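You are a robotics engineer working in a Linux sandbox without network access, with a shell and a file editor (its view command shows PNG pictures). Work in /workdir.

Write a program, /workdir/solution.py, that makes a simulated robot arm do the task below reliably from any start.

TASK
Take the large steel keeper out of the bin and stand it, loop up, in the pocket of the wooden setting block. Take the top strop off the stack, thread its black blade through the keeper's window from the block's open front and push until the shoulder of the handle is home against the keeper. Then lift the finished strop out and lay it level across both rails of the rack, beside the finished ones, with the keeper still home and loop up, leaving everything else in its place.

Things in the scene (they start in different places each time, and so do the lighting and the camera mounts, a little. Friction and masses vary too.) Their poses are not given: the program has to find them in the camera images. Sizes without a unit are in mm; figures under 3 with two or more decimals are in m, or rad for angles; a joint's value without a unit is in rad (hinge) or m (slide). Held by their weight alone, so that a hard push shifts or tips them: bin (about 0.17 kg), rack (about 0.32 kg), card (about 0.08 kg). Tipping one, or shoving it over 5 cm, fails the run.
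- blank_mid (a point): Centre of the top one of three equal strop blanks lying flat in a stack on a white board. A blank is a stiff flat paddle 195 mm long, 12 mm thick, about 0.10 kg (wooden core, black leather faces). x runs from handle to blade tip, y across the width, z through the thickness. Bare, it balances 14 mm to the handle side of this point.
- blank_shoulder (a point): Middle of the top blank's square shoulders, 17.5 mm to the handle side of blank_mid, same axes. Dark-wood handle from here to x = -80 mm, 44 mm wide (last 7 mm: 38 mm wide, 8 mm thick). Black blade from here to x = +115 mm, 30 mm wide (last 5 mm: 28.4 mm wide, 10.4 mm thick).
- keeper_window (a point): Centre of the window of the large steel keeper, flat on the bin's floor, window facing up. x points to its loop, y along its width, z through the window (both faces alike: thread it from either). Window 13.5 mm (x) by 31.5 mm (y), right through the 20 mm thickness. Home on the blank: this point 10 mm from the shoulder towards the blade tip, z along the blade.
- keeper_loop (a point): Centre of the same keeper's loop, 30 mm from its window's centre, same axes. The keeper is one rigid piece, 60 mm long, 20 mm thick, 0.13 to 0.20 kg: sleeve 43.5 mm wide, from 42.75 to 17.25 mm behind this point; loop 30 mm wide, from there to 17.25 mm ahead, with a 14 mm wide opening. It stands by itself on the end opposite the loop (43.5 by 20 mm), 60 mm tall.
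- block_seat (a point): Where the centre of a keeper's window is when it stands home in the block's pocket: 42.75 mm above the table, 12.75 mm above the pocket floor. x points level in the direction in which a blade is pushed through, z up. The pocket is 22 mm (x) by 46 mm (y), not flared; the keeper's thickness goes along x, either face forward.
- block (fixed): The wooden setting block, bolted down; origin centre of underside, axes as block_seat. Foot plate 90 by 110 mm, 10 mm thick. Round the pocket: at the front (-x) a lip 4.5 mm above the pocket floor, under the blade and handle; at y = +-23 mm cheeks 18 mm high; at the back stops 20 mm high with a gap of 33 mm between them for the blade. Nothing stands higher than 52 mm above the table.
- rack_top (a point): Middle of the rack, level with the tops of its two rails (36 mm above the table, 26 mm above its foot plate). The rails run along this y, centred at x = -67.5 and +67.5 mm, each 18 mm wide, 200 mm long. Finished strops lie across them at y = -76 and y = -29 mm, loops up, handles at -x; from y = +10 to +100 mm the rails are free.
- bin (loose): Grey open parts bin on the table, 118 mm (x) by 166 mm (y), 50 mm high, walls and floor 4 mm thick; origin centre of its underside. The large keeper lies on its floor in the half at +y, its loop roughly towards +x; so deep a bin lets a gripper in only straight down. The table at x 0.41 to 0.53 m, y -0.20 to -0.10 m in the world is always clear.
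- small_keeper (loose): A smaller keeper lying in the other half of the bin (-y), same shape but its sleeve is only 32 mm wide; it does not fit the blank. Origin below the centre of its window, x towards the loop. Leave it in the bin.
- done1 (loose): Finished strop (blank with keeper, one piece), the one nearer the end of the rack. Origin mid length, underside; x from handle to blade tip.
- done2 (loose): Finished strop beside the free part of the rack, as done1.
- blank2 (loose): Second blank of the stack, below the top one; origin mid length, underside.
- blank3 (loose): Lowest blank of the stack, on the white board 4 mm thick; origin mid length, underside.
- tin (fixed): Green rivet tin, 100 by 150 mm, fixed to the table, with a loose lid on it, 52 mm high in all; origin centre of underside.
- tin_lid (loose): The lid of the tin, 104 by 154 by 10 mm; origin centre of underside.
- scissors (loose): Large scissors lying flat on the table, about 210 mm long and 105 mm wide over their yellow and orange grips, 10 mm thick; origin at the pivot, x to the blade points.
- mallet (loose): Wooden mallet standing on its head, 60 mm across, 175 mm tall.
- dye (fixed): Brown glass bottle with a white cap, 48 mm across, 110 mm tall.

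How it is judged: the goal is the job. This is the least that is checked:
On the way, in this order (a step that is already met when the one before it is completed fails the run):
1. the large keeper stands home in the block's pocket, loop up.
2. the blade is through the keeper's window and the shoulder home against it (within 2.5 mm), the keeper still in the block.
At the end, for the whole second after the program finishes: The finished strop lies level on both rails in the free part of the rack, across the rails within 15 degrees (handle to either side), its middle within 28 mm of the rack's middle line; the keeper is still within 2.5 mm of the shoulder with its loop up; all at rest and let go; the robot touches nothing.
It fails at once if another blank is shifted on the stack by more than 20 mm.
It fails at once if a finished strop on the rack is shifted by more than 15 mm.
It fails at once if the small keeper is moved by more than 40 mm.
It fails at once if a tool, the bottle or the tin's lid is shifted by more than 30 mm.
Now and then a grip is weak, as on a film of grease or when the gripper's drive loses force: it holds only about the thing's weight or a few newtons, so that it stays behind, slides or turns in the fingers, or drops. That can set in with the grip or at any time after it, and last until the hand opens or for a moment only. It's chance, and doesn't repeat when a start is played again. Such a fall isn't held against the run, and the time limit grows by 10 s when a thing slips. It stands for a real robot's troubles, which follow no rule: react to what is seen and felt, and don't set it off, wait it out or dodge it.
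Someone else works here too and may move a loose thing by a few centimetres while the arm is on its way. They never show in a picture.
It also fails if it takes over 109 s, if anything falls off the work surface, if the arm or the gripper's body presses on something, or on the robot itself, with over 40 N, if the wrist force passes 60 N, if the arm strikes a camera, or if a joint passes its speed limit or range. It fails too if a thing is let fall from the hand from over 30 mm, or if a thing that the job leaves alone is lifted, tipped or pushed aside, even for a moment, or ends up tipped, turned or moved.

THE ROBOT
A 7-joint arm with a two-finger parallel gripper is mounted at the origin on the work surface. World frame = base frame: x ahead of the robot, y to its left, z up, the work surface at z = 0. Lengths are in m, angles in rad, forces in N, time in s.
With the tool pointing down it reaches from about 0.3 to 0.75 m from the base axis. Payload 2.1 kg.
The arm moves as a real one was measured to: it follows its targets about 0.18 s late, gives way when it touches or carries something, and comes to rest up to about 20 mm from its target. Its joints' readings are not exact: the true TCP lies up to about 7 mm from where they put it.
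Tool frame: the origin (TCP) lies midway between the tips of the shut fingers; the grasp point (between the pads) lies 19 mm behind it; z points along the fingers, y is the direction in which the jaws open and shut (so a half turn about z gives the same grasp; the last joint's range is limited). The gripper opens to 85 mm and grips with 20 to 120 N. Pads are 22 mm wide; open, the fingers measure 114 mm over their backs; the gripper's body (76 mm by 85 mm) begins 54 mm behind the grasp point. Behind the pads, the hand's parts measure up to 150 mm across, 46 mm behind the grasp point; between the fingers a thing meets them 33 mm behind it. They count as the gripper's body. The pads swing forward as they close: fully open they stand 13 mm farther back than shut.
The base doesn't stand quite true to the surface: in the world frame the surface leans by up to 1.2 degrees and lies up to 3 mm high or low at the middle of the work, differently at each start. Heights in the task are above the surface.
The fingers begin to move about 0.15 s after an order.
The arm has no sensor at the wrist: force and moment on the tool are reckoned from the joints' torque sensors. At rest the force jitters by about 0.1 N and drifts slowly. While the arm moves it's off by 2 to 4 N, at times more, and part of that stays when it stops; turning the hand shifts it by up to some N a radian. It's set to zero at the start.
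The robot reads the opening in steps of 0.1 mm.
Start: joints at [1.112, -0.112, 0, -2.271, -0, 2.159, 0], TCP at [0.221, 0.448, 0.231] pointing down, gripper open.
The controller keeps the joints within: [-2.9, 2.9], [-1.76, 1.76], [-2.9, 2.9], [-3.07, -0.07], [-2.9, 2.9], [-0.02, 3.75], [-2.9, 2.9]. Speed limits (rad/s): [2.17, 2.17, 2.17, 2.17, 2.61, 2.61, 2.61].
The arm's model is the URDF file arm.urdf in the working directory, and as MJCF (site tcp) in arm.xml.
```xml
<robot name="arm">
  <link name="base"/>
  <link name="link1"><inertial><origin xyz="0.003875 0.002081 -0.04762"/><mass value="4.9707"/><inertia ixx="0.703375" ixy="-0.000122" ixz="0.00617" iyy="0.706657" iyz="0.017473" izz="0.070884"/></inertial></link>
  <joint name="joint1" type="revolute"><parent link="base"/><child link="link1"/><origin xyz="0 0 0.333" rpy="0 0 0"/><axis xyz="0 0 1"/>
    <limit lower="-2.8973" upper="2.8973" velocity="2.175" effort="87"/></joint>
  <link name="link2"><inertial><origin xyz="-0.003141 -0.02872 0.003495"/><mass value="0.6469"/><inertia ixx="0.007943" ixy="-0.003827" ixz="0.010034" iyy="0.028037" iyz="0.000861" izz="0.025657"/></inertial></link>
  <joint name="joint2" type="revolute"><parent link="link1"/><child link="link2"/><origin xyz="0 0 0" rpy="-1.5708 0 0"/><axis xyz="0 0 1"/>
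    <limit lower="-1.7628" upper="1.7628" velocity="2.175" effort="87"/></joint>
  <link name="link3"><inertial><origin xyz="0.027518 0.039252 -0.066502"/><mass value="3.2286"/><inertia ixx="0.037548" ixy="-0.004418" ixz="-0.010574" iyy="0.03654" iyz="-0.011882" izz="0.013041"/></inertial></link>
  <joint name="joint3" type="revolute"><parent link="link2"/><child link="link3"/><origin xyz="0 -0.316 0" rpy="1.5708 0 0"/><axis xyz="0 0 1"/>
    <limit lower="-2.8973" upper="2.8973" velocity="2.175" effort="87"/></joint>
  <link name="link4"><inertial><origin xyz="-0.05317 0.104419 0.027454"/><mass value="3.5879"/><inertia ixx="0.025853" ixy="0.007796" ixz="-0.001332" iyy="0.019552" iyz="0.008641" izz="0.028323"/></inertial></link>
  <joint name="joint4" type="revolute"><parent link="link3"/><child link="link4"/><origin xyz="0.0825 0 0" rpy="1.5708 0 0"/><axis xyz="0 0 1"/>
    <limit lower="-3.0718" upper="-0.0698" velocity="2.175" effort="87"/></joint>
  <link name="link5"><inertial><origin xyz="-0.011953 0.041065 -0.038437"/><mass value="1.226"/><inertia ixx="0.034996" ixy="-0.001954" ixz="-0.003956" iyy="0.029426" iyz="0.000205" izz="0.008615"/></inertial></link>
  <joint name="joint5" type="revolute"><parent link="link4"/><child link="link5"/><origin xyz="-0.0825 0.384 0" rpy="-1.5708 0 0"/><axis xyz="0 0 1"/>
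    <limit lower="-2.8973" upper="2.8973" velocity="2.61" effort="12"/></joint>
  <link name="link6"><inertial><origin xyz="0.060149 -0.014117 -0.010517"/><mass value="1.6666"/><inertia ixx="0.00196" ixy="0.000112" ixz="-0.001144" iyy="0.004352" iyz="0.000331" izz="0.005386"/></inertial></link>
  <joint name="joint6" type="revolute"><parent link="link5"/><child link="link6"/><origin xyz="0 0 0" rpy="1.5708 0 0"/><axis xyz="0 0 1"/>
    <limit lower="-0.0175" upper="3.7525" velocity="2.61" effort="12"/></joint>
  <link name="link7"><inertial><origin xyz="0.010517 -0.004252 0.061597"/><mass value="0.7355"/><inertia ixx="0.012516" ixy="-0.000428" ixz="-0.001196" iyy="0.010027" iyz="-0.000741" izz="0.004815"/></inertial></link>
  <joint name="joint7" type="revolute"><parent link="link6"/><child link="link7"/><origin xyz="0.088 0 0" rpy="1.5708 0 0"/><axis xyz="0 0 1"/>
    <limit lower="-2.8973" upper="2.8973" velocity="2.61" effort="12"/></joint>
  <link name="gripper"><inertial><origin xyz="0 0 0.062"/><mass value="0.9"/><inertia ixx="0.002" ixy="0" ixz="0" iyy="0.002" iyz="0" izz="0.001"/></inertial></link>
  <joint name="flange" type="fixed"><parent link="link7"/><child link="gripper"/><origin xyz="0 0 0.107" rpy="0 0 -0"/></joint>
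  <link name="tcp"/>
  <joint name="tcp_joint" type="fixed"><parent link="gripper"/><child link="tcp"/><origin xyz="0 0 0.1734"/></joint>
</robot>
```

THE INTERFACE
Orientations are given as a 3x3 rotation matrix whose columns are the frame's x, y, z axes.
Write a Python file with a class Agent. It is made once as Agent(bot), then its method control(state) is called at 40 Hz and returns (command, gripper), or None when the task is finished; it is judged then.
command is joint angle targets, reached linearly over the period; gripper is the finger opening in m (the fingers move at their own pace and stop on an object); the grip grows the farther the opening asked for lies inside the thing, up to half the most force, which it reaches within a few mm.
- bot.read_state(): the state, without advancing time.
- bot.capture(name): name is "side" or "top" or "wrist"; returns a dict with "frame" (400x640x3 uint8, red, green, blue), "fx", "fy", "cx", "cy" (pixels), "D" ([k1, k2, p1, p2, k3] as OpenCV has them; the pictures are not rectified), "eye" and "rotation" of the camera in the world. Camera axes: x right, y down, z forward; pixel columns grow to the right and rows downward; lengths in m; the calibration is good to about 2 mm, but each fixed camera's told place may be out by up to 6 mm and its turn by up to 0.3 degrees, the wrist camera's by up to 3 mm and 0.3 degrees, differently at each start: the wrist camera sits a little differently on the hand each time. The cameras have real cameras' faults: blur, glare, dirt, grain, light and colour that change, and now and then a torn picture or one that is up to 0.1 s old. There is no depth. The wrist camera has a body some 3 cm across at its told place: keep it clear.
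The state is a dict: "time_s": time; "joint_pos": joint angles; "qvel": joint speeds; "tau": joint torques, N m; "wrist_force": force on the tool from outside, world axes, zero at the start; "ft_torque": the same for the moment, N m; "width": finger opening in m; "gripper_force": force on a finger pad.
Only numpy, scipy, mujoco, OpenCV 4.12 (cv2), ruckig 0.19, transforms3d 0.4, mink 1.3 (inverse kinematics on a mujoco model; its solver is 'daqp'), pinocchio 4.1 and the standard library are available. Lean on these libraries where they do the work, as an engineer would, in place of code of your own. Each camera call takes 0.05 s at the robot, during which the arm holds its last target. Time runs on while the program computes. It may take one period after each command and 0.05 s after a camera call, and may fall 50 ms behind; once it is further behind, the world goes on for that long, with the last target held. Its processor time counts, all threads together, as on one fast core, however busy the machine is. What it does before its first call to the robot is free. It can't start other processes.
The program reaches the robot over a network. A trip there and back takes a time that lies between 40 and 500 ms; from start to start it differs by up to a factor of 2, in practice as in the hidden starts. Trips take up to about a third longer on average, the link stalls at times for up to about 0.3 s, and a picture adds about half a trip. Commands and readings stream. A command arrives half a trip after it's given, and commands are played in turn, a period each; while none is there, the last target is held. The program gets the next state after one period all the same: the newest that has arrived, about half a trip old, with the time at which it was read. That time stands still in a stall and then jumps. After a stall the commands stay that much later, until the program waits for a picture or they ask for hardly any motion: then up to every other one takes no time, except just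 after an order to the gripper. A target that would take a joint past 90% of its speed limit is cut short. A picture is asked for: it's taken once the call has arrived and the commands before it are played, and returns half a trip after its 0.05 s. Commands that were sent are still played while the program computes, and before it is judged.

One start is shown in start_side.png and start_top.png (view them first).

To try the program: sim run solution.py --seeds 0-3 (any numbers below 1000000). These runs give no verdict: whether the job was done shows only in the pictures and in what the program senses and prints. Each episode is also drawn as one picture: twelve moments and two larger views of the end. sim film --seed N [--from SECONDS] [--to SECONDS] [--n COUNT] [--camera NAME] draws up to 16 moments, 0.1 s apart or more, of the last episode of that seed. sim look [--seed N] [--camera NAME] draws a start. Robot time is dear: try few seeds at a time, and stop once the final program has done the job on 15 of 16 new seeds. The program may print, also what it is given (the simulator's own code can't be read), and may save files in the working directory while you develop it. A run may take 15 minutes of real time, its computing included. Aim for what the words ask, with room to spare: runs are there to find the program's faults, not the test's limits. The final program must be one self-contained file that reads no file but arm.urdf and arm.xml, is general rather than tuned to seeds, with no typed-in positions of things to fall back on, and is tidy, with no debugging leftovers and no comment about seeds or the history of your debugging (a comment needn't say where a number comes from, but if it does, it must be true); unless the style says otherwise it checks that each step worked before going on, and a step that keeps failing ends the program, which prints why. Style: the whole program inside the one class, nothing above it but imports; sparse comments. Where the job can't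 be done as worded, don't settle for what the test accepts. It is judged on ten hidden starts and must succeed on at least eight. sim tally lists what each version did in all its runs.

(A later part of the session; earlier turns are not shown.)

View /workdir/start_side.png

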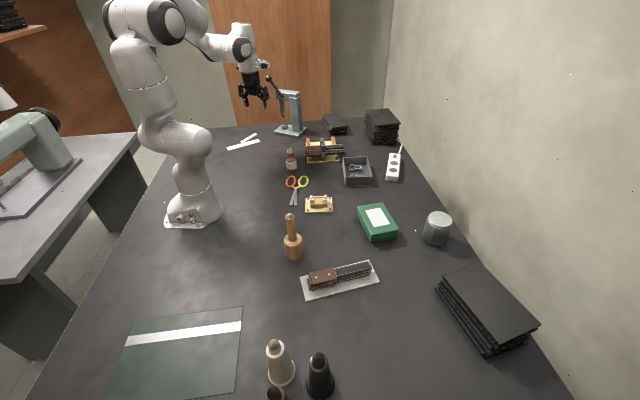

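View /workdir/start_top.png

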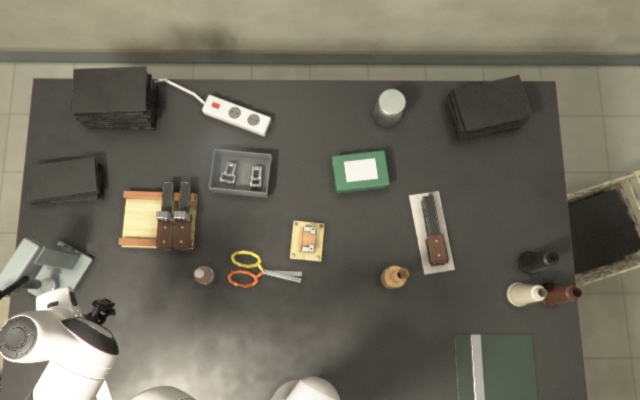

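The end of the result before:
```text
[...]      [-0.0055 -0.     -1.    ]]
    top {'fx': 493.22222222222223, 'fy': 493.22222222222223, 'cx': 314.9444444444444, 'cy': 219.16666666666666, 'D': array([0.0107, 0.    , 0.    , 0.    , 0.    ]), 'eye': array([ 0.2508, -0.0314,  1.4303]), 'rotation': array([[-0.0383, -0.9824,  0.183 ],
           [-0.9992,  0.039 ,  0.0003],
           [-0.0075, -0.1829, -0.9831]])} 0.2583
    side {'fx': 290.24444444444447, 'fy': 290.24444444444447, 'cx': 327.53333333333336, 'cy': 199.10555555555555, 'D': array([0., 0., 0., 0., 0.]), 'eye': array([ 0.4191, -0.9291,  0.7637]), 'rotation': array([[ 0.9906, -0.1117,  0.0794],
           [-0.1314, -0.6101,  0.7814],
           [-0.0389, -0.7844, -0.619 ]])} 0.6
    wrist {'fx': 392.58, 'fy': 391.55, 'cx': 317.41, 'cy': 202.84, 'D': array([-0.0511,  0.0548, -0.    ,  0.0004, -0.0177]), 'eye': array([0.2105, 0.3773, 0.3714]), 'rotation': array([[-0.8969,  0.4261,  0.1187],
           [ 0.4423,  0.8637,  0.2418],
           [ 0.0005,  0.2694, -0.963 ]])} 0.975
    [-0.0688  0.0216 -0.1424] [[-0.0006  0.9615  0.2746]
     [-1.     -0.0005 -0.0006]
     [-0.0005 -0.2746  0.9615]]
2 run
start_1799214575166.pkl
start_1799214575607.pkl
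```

```bash
cd /workdir; ls . d pics; cat > u.py <<'E'
import numpy as np,cv2,pickle,glob
np.set_printoptions(precision=4,suppress=True,linewidth=170)
def proj(c,P):
    P=np.asarray(P,float); sh=P.shape[:-1]
    X=(P.reshape(-1,3)-c['eye'])@c['rotation']; x=X[:,0]/X[:,2];y=X[:,1]/X[:,2];r=x*x+y*y
    k1,k2,p1,p2,k3=c['D'];g=1+r*(k1+r*(k2+r*k3))
    return np.stack([c['fx']*(x*g+2*p1*x*y+p2*(r+2*x*x))+c['cx'],c['fy']*(y*g+p1*(r+2*y*y)+2*p2*x*y)+c['cy']],-1).reshape(*sh,2)
def ortho(c,x0,x1,y0,y1,z,res):
    X,Y=np.meshgrid(np.arange(x1,x0,-res),np.arange(y1,y0,-res),indexing='ij')
    uv=proj(c,np.stack([X,Y,X*0+z],-1)).astype('f4')
    return cv2.remap(c['frame'],uv,None,cv2.INTER_CUBIC)
E
python -c "
from u import *
o=[ortho(pickle.load(open(f,'rb'))['top'],.25,.85,-.6,.6,.02,.001) for f in sorted(glob.glob('d/start*'))]
for i in o:
  i[50::100]=255;i[:,::100]=255
cv2.imwrite('m.png',np.vstack(o)[...,::-1])"
```

View /workdir/m.png

```text
.:
arm.urdf
arm.xml
d
e0.py
m.png
pics
start_side.png
start_top.png

d:
start_1799214575166.pkl
start_1799214575607.pkl

pics:
look_1.png
look_2.png
look_3.png
look_4.png
look_5.png
look_6.png
look_7.png
look_8.png
look_9.png
```

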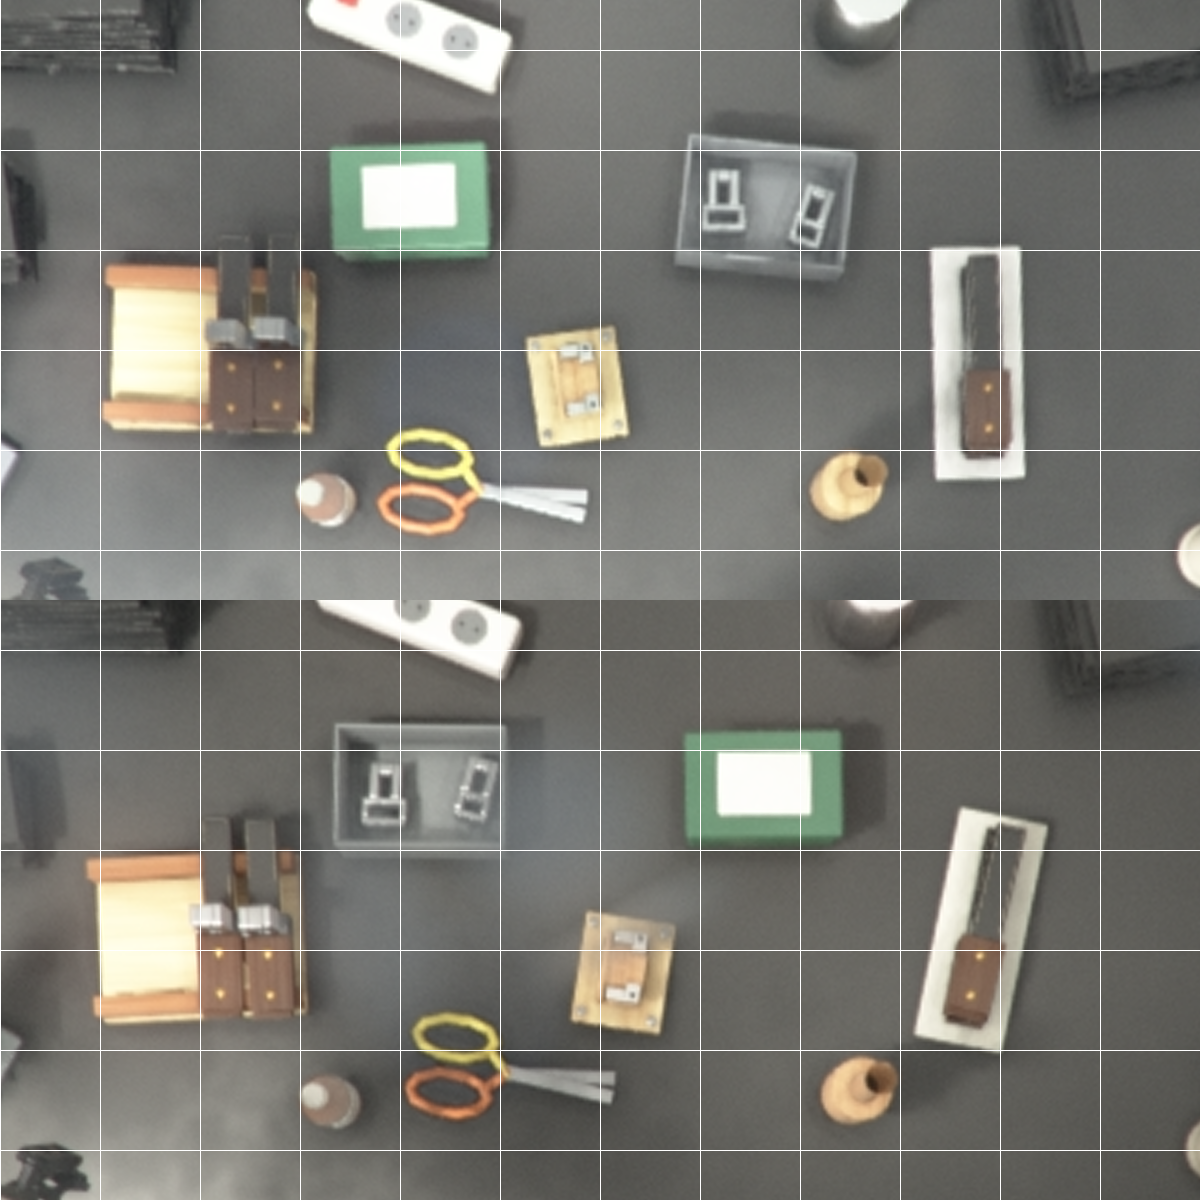

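```bash
cd /workdir; python -c "
from u import *
for f in sorted(glob.glob('d/start*')): print(pickle.load(open(f,'rb'))['top']['eye'])"
cat > e1.py <<'E'
import numpy as np, pickle, mujoco, cv2, time, mink
from scipy.spatial.transform import Rotation as Ro
def down(yaw): return Ro.from_euler('z',yaw).as_matrix()@np.diag([1.,-1,-1])
class Agent:
    def __init__(s,bot):
        s.bot=bot
        s.m=mujoco.MjModel.from_xml_path('arm.xml'); s.d=mujoco.MjData(s.m)
        s.st=bot.read_state(); s.q=np.array(s.st['joint_pos']); s.p,s.R=s.fk(s.q)
        s.log=[];s.pics=[];s.tag='';s.g=s.run()
    def fk(s,q):
        s.d.qpos[:]=q;mujoco.mj_kinematics(s.m,s.d);mujoco.mj_comPos(s.m,s.d);return s.d.site_xpos[0].copy(),s.d.site_xmat[0].reshape(3,3).copy()
    def ik(s,p,R):
        for i in range(3):
            a,b=s.fk(s.q);J=np.zeros((6,7));mujoco.mj_jacSite(s.m,s.d,J[:3],J[3:],0);J[:,2]=0
            s.q=s.q+np.linalg.pinv(J)@np.r_[p-a,Ro.from_matrix(R@b.T).as_rotvec()]
        s.p,s.R=p,R
        return s.q
    def move(s,p,R,T):
        p0,R0=s.p,s.R;w=Ro.from_matrix(R@R0.T).as_rotvec();n=int(T*40)
        for i in range(1,n+1):
            u=i/n;u=u**3*(10-15*u+6*u*u)
            yield s.ik(p0+u*(np.array(p)-p0),Ro.from_rotvec(u*w).as_matrix()@R0)
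    def wait(s,T):
        for i in range(int(T*40)): yield s.q
    def pic(s,n='wrist'):
        c=s.bot.capture(n);c['st']=s.bot.read_state();s.pics.append(c)
    def run(s):
        s.w=.085
        s.pic('top')
        for p,y,T in [((.54,.38,.18),0,1.8),((.54,.34,.12),0,.8),((.68,-.13,.14),0,2),((.69,-.125,.07),0,.8),((.55,-.38,.22),0,1.5),((.52,-.38,.12),0,1),((.55,-.2,.22),0,1.2),((.51,.02,.12),0,1.5),((.51,.02,.10),1.7,1.6),((.51,.02,.10),-1.44,2.8)]:
            yield from s.move(p,down(y),T);yield from s.wait(.6);s.pic()
        s.w=0.0;yield from s.move((.51,.02,.07),down(1.7),2.8);yield from s.wait(.6);s.pic();s.pic()
        yield from s.move((.5,-.12,.08),down(1.57),1);yield from s.wait(1)
        c=s.p.copy()
        for amp,per in ((0,4),(.01,4),(.02,4),(.01,8)):
            s.tag=(amp,per);k=0
            for ax in range(3):
                for i in range(160):
                    p=c.copy();p[ax]+=.012*np.sin(i/160*2*np.pi);k+=1
                    yield s.ik(p,s.R)+amp*np.sin(2*np.pi*k/per+np.pi/4)
        s.tag='j'
        for i in range(320):
            yield s.q+.04*2/np.pi*np.arcsin(np.sin(i/240*2*np.pi))
        yield from s.wait(1)
        pickle.dump((s.log,s.pics),open('d/e1.pkl','wb'))
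    def control(s,st):
        s.st=st;q=next(s.g,None)
        if q is None: return None
        s.log.append((st,q.copy(),s.tag,s.q.copy()))
        return q,s.w
E
sim run e1.py --seeds 1;python -c "
from u import *
l,p=pickle.load(open('d/e1.pkl','rb'))
im=[c['frame'][...,::-1] for c in p[1:]]
cv2.imwrite('m.png',np.vstack([np.hstack(im[i:i+3]) for i in (0,3,6,9)]))"
```

View /workdir/m.png

```text
[ 0.2508 -0.0314  1.4303]
[ 0.2451 -0.0592  1.4076]
seed 1: ran (89.68 s, 0.06 s of it while the program computed)
  peaks (forces smoothed over 0.04 s; joint_speed as a share of its limit): {'wrist_N': 2.34, 'joint_speed': 0.8}
seed 1 drawn, picture: /workdir/pics/film_3_1.png
1 run
```

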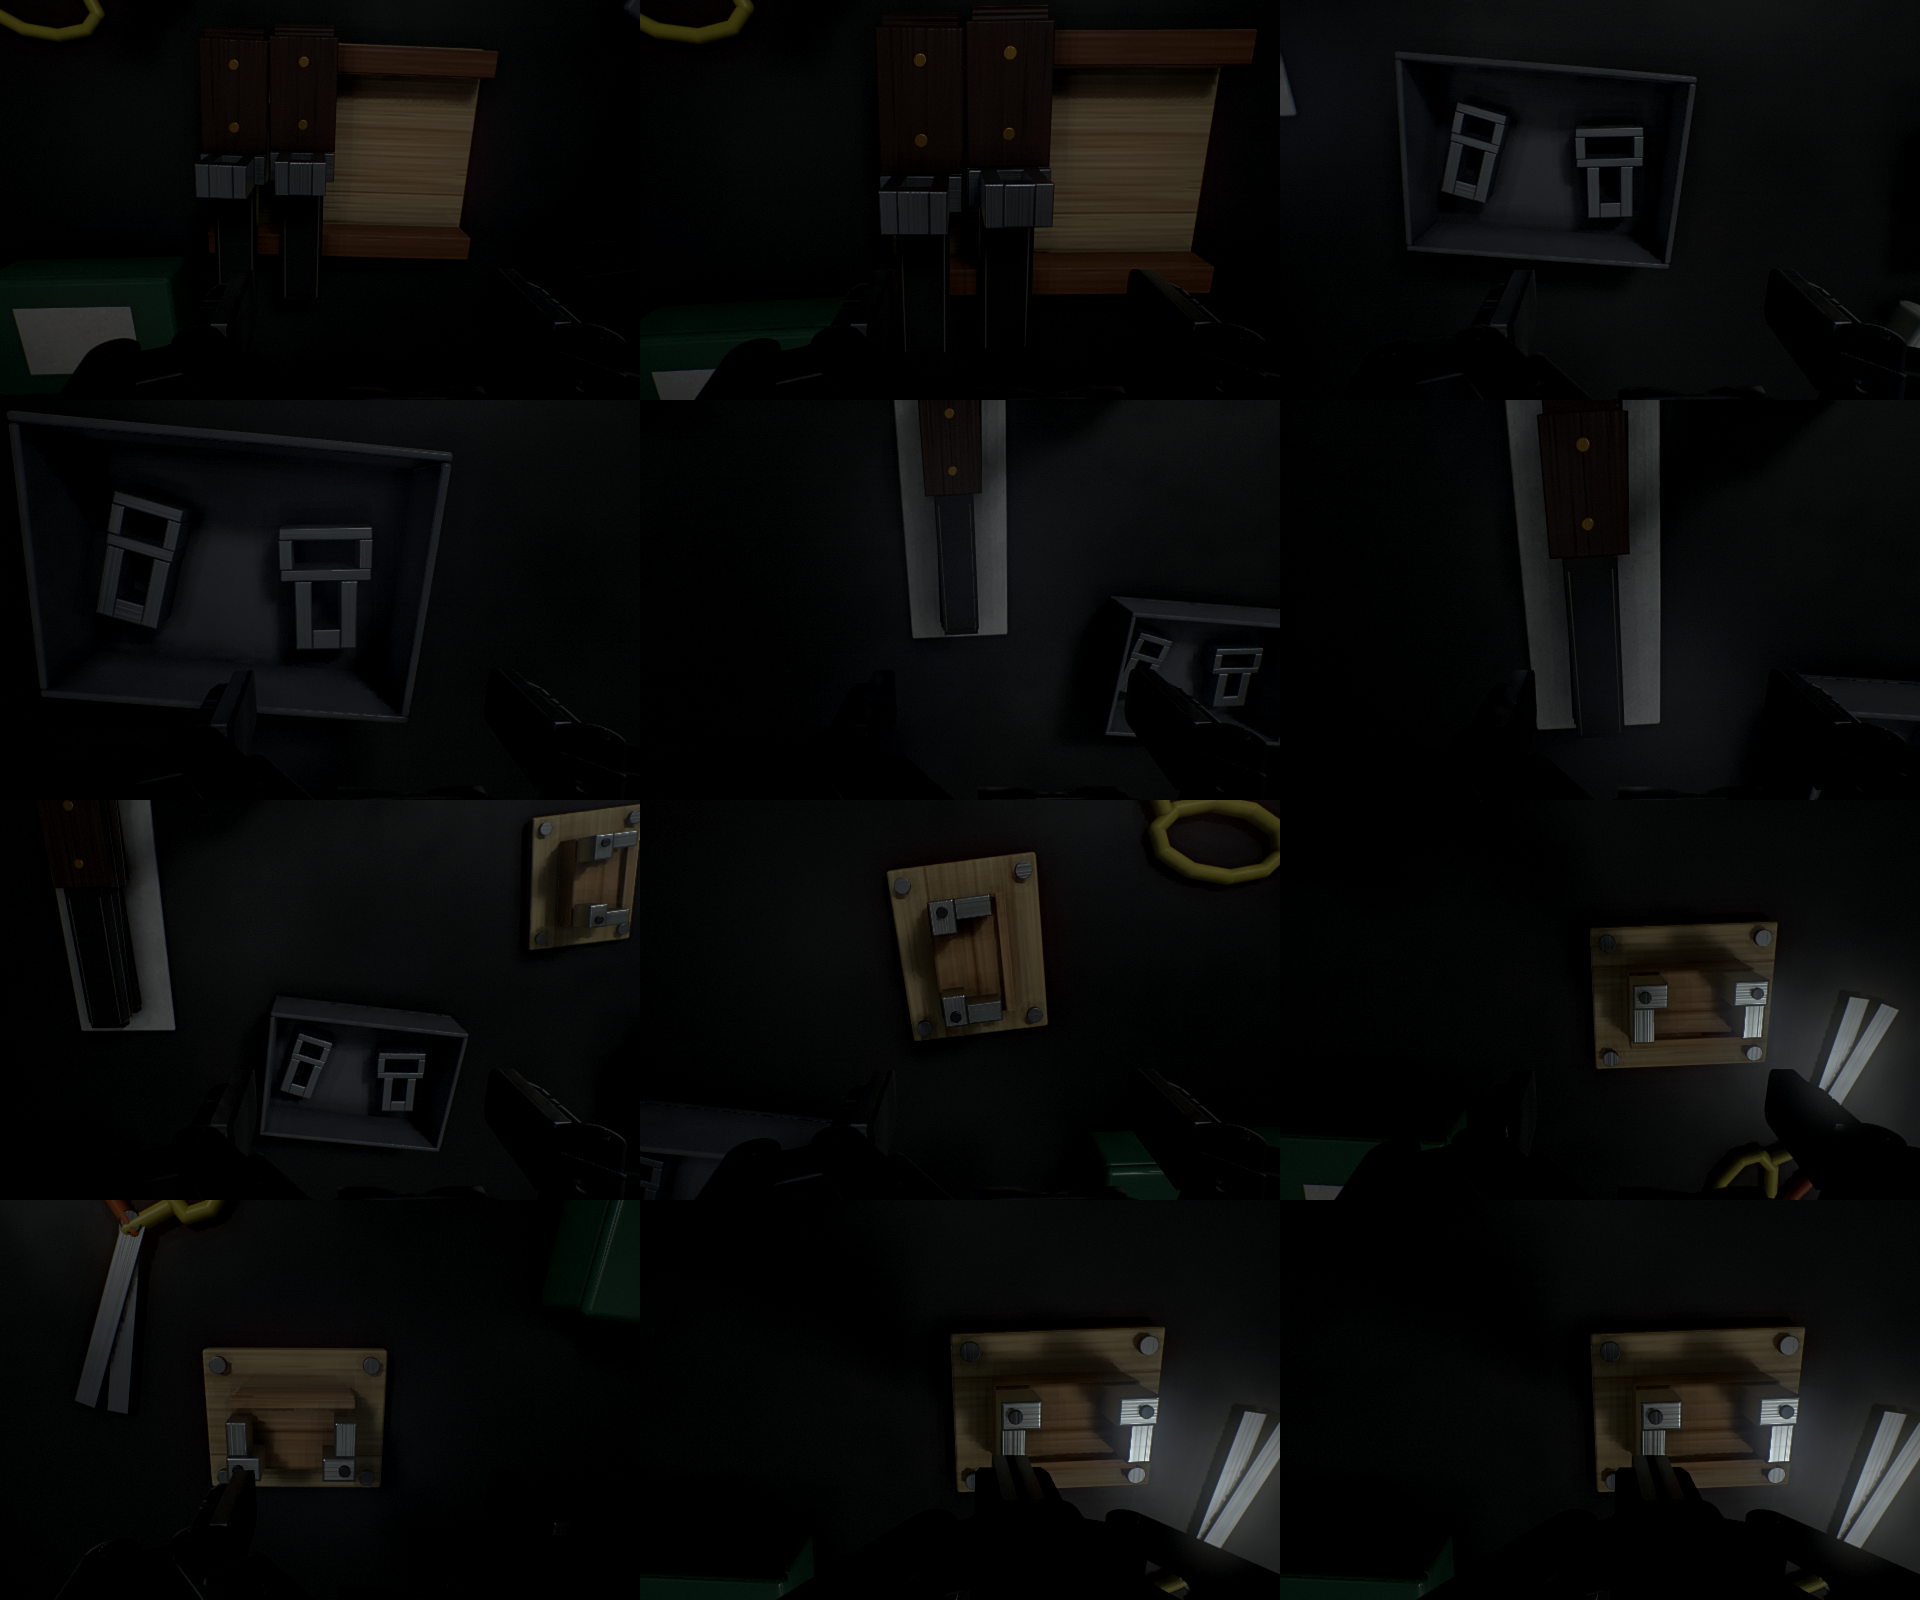

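```bash
cd /workdir; cat >> u.py <<'E'
import mujoco
from scipy.spatial.transform import Rotation as Ro
M=mujoco.MjModel.from_xml_path('arm.xml');Dt=mujoco.MjData(M)
def fk(q):
    Dt.qpos[:]=q;mujoco.mj_kinematics(M,Dt);mujoco.mj_comPos(M,Dt);return Dt.site_xpos[0].copy(),Dt.site_xmat[0].reshape(3,3).copy()
def jac(q):
    fk(q);J=np.zeros((6,7));mujoco.mj_jacSite(M,Dt,J[:3],J[3:],0);return J
def plot(panels,fn='m.png',W=1600,H=190,marks=()):
    out=[];C=[(0,0,220),(0,150,0),(220,0,0),(0,0,0),(200,0,200),(0,160,200),(160,160,0)]
    for name,ser in panels:
        im=np.full((H,W,3),255,'u1');t0=min(s[0].min() for s in ser);t1=max(s[0].max() for s in ser)
        a=min(s[1].min() for s in ser);b=max(s[1].max() for s in ser)+1e-9
        fx=lambda t:60+(t-t0)/(t1-t0)*(W-70);fy=lambda y:H-14-(y-a)/(b-a)*(H-24)
        for y in np.linspace(a,b,5): cv2.line(im,(60,int(fy(y))),(W,int(fy(y))),(225,)*3);cv2.putText(im,'%.4g'%y,(0,int(fy(y))+4),0,.38,(0,0,0))
        for t in np.arange(np.ceil(t0),t1,max(1,round((t1-t0)/25))): cv2.line(im,(int(fx(t)),0),(int(fx(t)),H),(225,)*3);cv2.putText(im,'%d'%t,(int(fx(t)),H-2),0,.38,(0,0,0))
        for (t,y),c in zip(ser,C): cv2.polylines(im,[np.c_[fx(t),fy(y)].astype('i4')],0,c,1,cv2.LINE_AA)
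        cv2.putText(im,name,(70,14),0,.5,(0,0,0));out.append(im)
    cv2.imwrite(fn,np.vstack(out))
def bright(f): return (255*np.clip(f/np.percentile(f,99.5),0,1)**.55).astype('u1')[...,::-1].copy()
E
cat > a1.py <<'E'
from u import *
l,p=pickle.load(open('d/e1.pkl','rb'))
t=np.arange(len(l))/40;ts=np.array([x[0]['time_s'] for x in l])
q=np.array([x[0]['joint_pos'] for x in l]);qc=np.array([x[1] for x in l]);qn=np.array([x[3] for x in l]);F=np.array([x[0]['wrist_force'] for x in l]);tau=np.array([x[0]['tau'] for x in l]);v=np.array([x[0]['qvel'] for x in l])
P=np.array([fk(a)[0] for a in q]);Pn=np.array([fk(a)[0] for a in qn])
if __name__=='__main__':
  k=np.array([x[2] not in ('','j') for x in l])
  plot([('xyz'[i],[(t[k],Pn[k,i]*1e3),(t[k],P[k,i]*1e3)]) for i in range(3)]+[('F',[(t[k],F[k,i]) for i in range(3)]),('Fall',[(t,F[:,i]) for i in range(3)]),('err',[(t,(P-Pn).clip(-.04,.04)[:,i]*1e3) for i in range(3)]),('dt',[(t[1:],np.diff(ts))])])
  k=np.array([x[2]=='j' for x in l])
  plot([(str(i),[(t[k],qc[k,i]),(t[k],q[k,i])]) for i in range(7)],'m2.png')
E
python a1.py
```

View /workdir/m.png

View /workdir/m2.png

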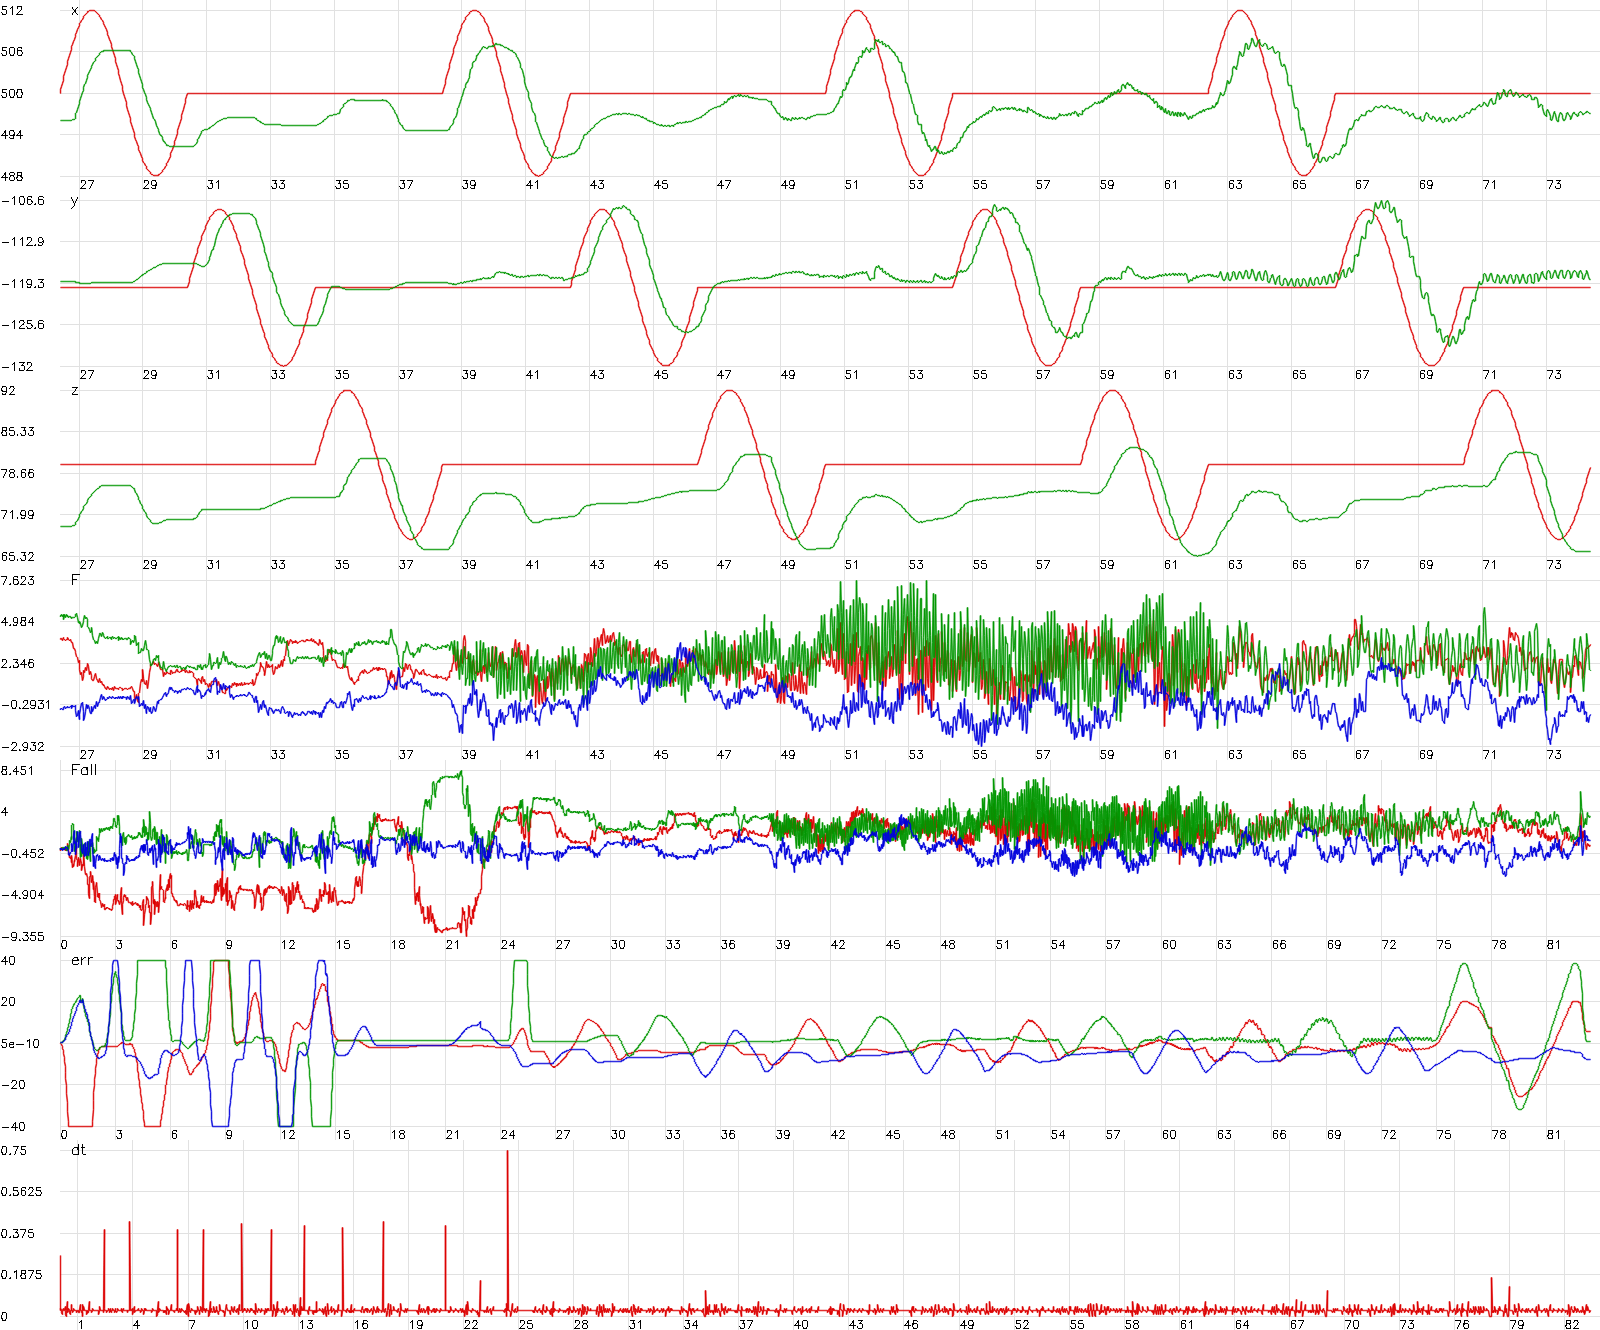

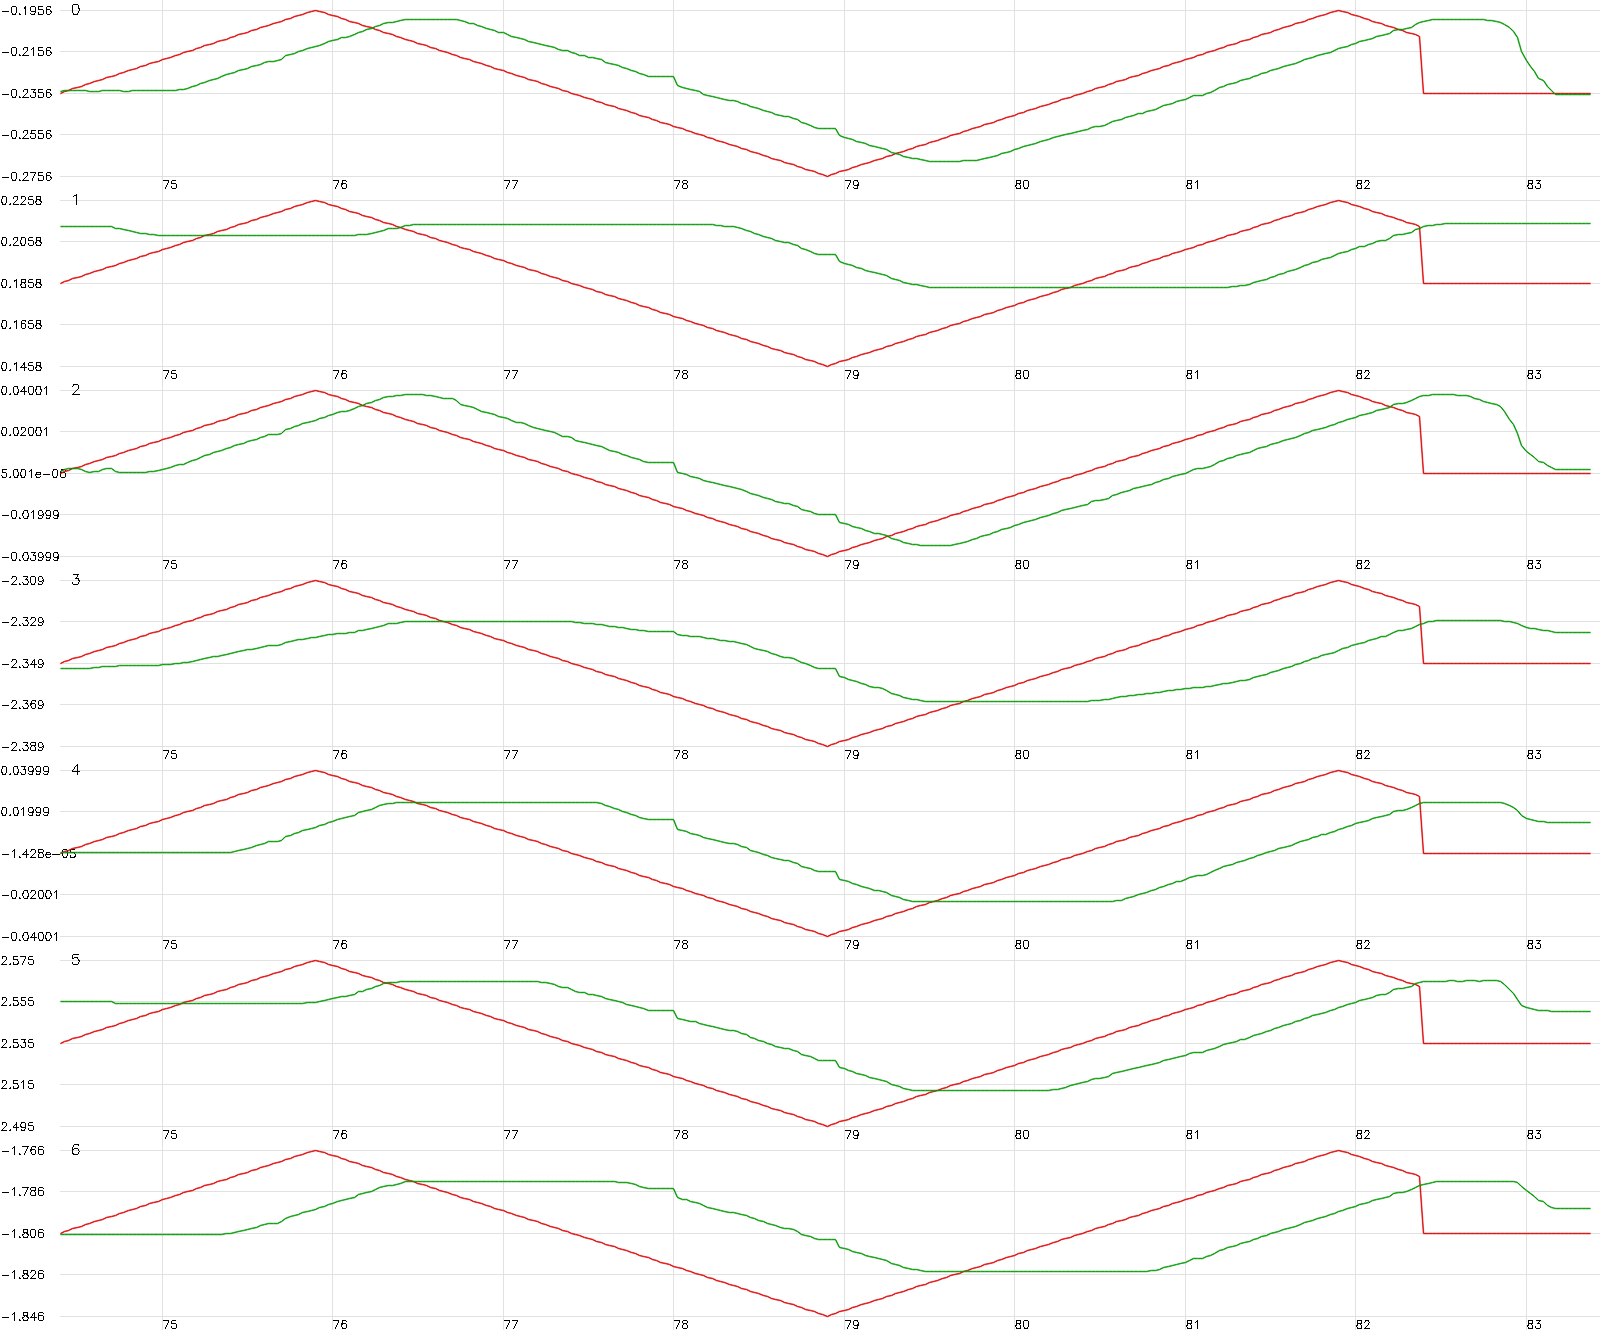

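```bash
cd /workdir; cat > a2.py <<'E'
from a1 import *
G=[]
for a in q:
    Dt.qpos[:]=a;Dt.qvel[:]=0;mujoco.mj_forward(M,Dt);G.append(Dt.qfrc_bias.copy())
G=np.array(G)
Kq=np.diag([40,30,50,25,35,25,10.]);Kx=np.diag([750,750,750,15,15,15.]);Dq=np.diag([4,6,5,5,3,2,1.]);Dx=np.diag([37,37,37,2,2,2.])
Js=np.array([jac(a) for a in q])
def u(d,kx):
    Kx=np.diag([kx]*3+[15]*3)
    return np.array([(Kq+J.T@Kx@J)@(qc[max(i-d,0)]-q[i])-(Dq+J.T@Dx@J)@v[i] for i,J in enumerate(Js)])
if __name__=='__main__':
  k=np.array([x[2] in('j',(0,4)) for x in l]);tt=np.arange(k.sum())/40
  U=u(12,400);U2=u(12,750)
  plot([(str(i),[(tt,(tau-G)[k,i]),(tt,U[k,i].clip(-3,3)),(tt,U2[k,i].clip(-3,3)),(tt,v[k,i].clip(-.05,.05)*20)]) for i in range(7)])
E
python a2.py
```

View /workdir/m.png

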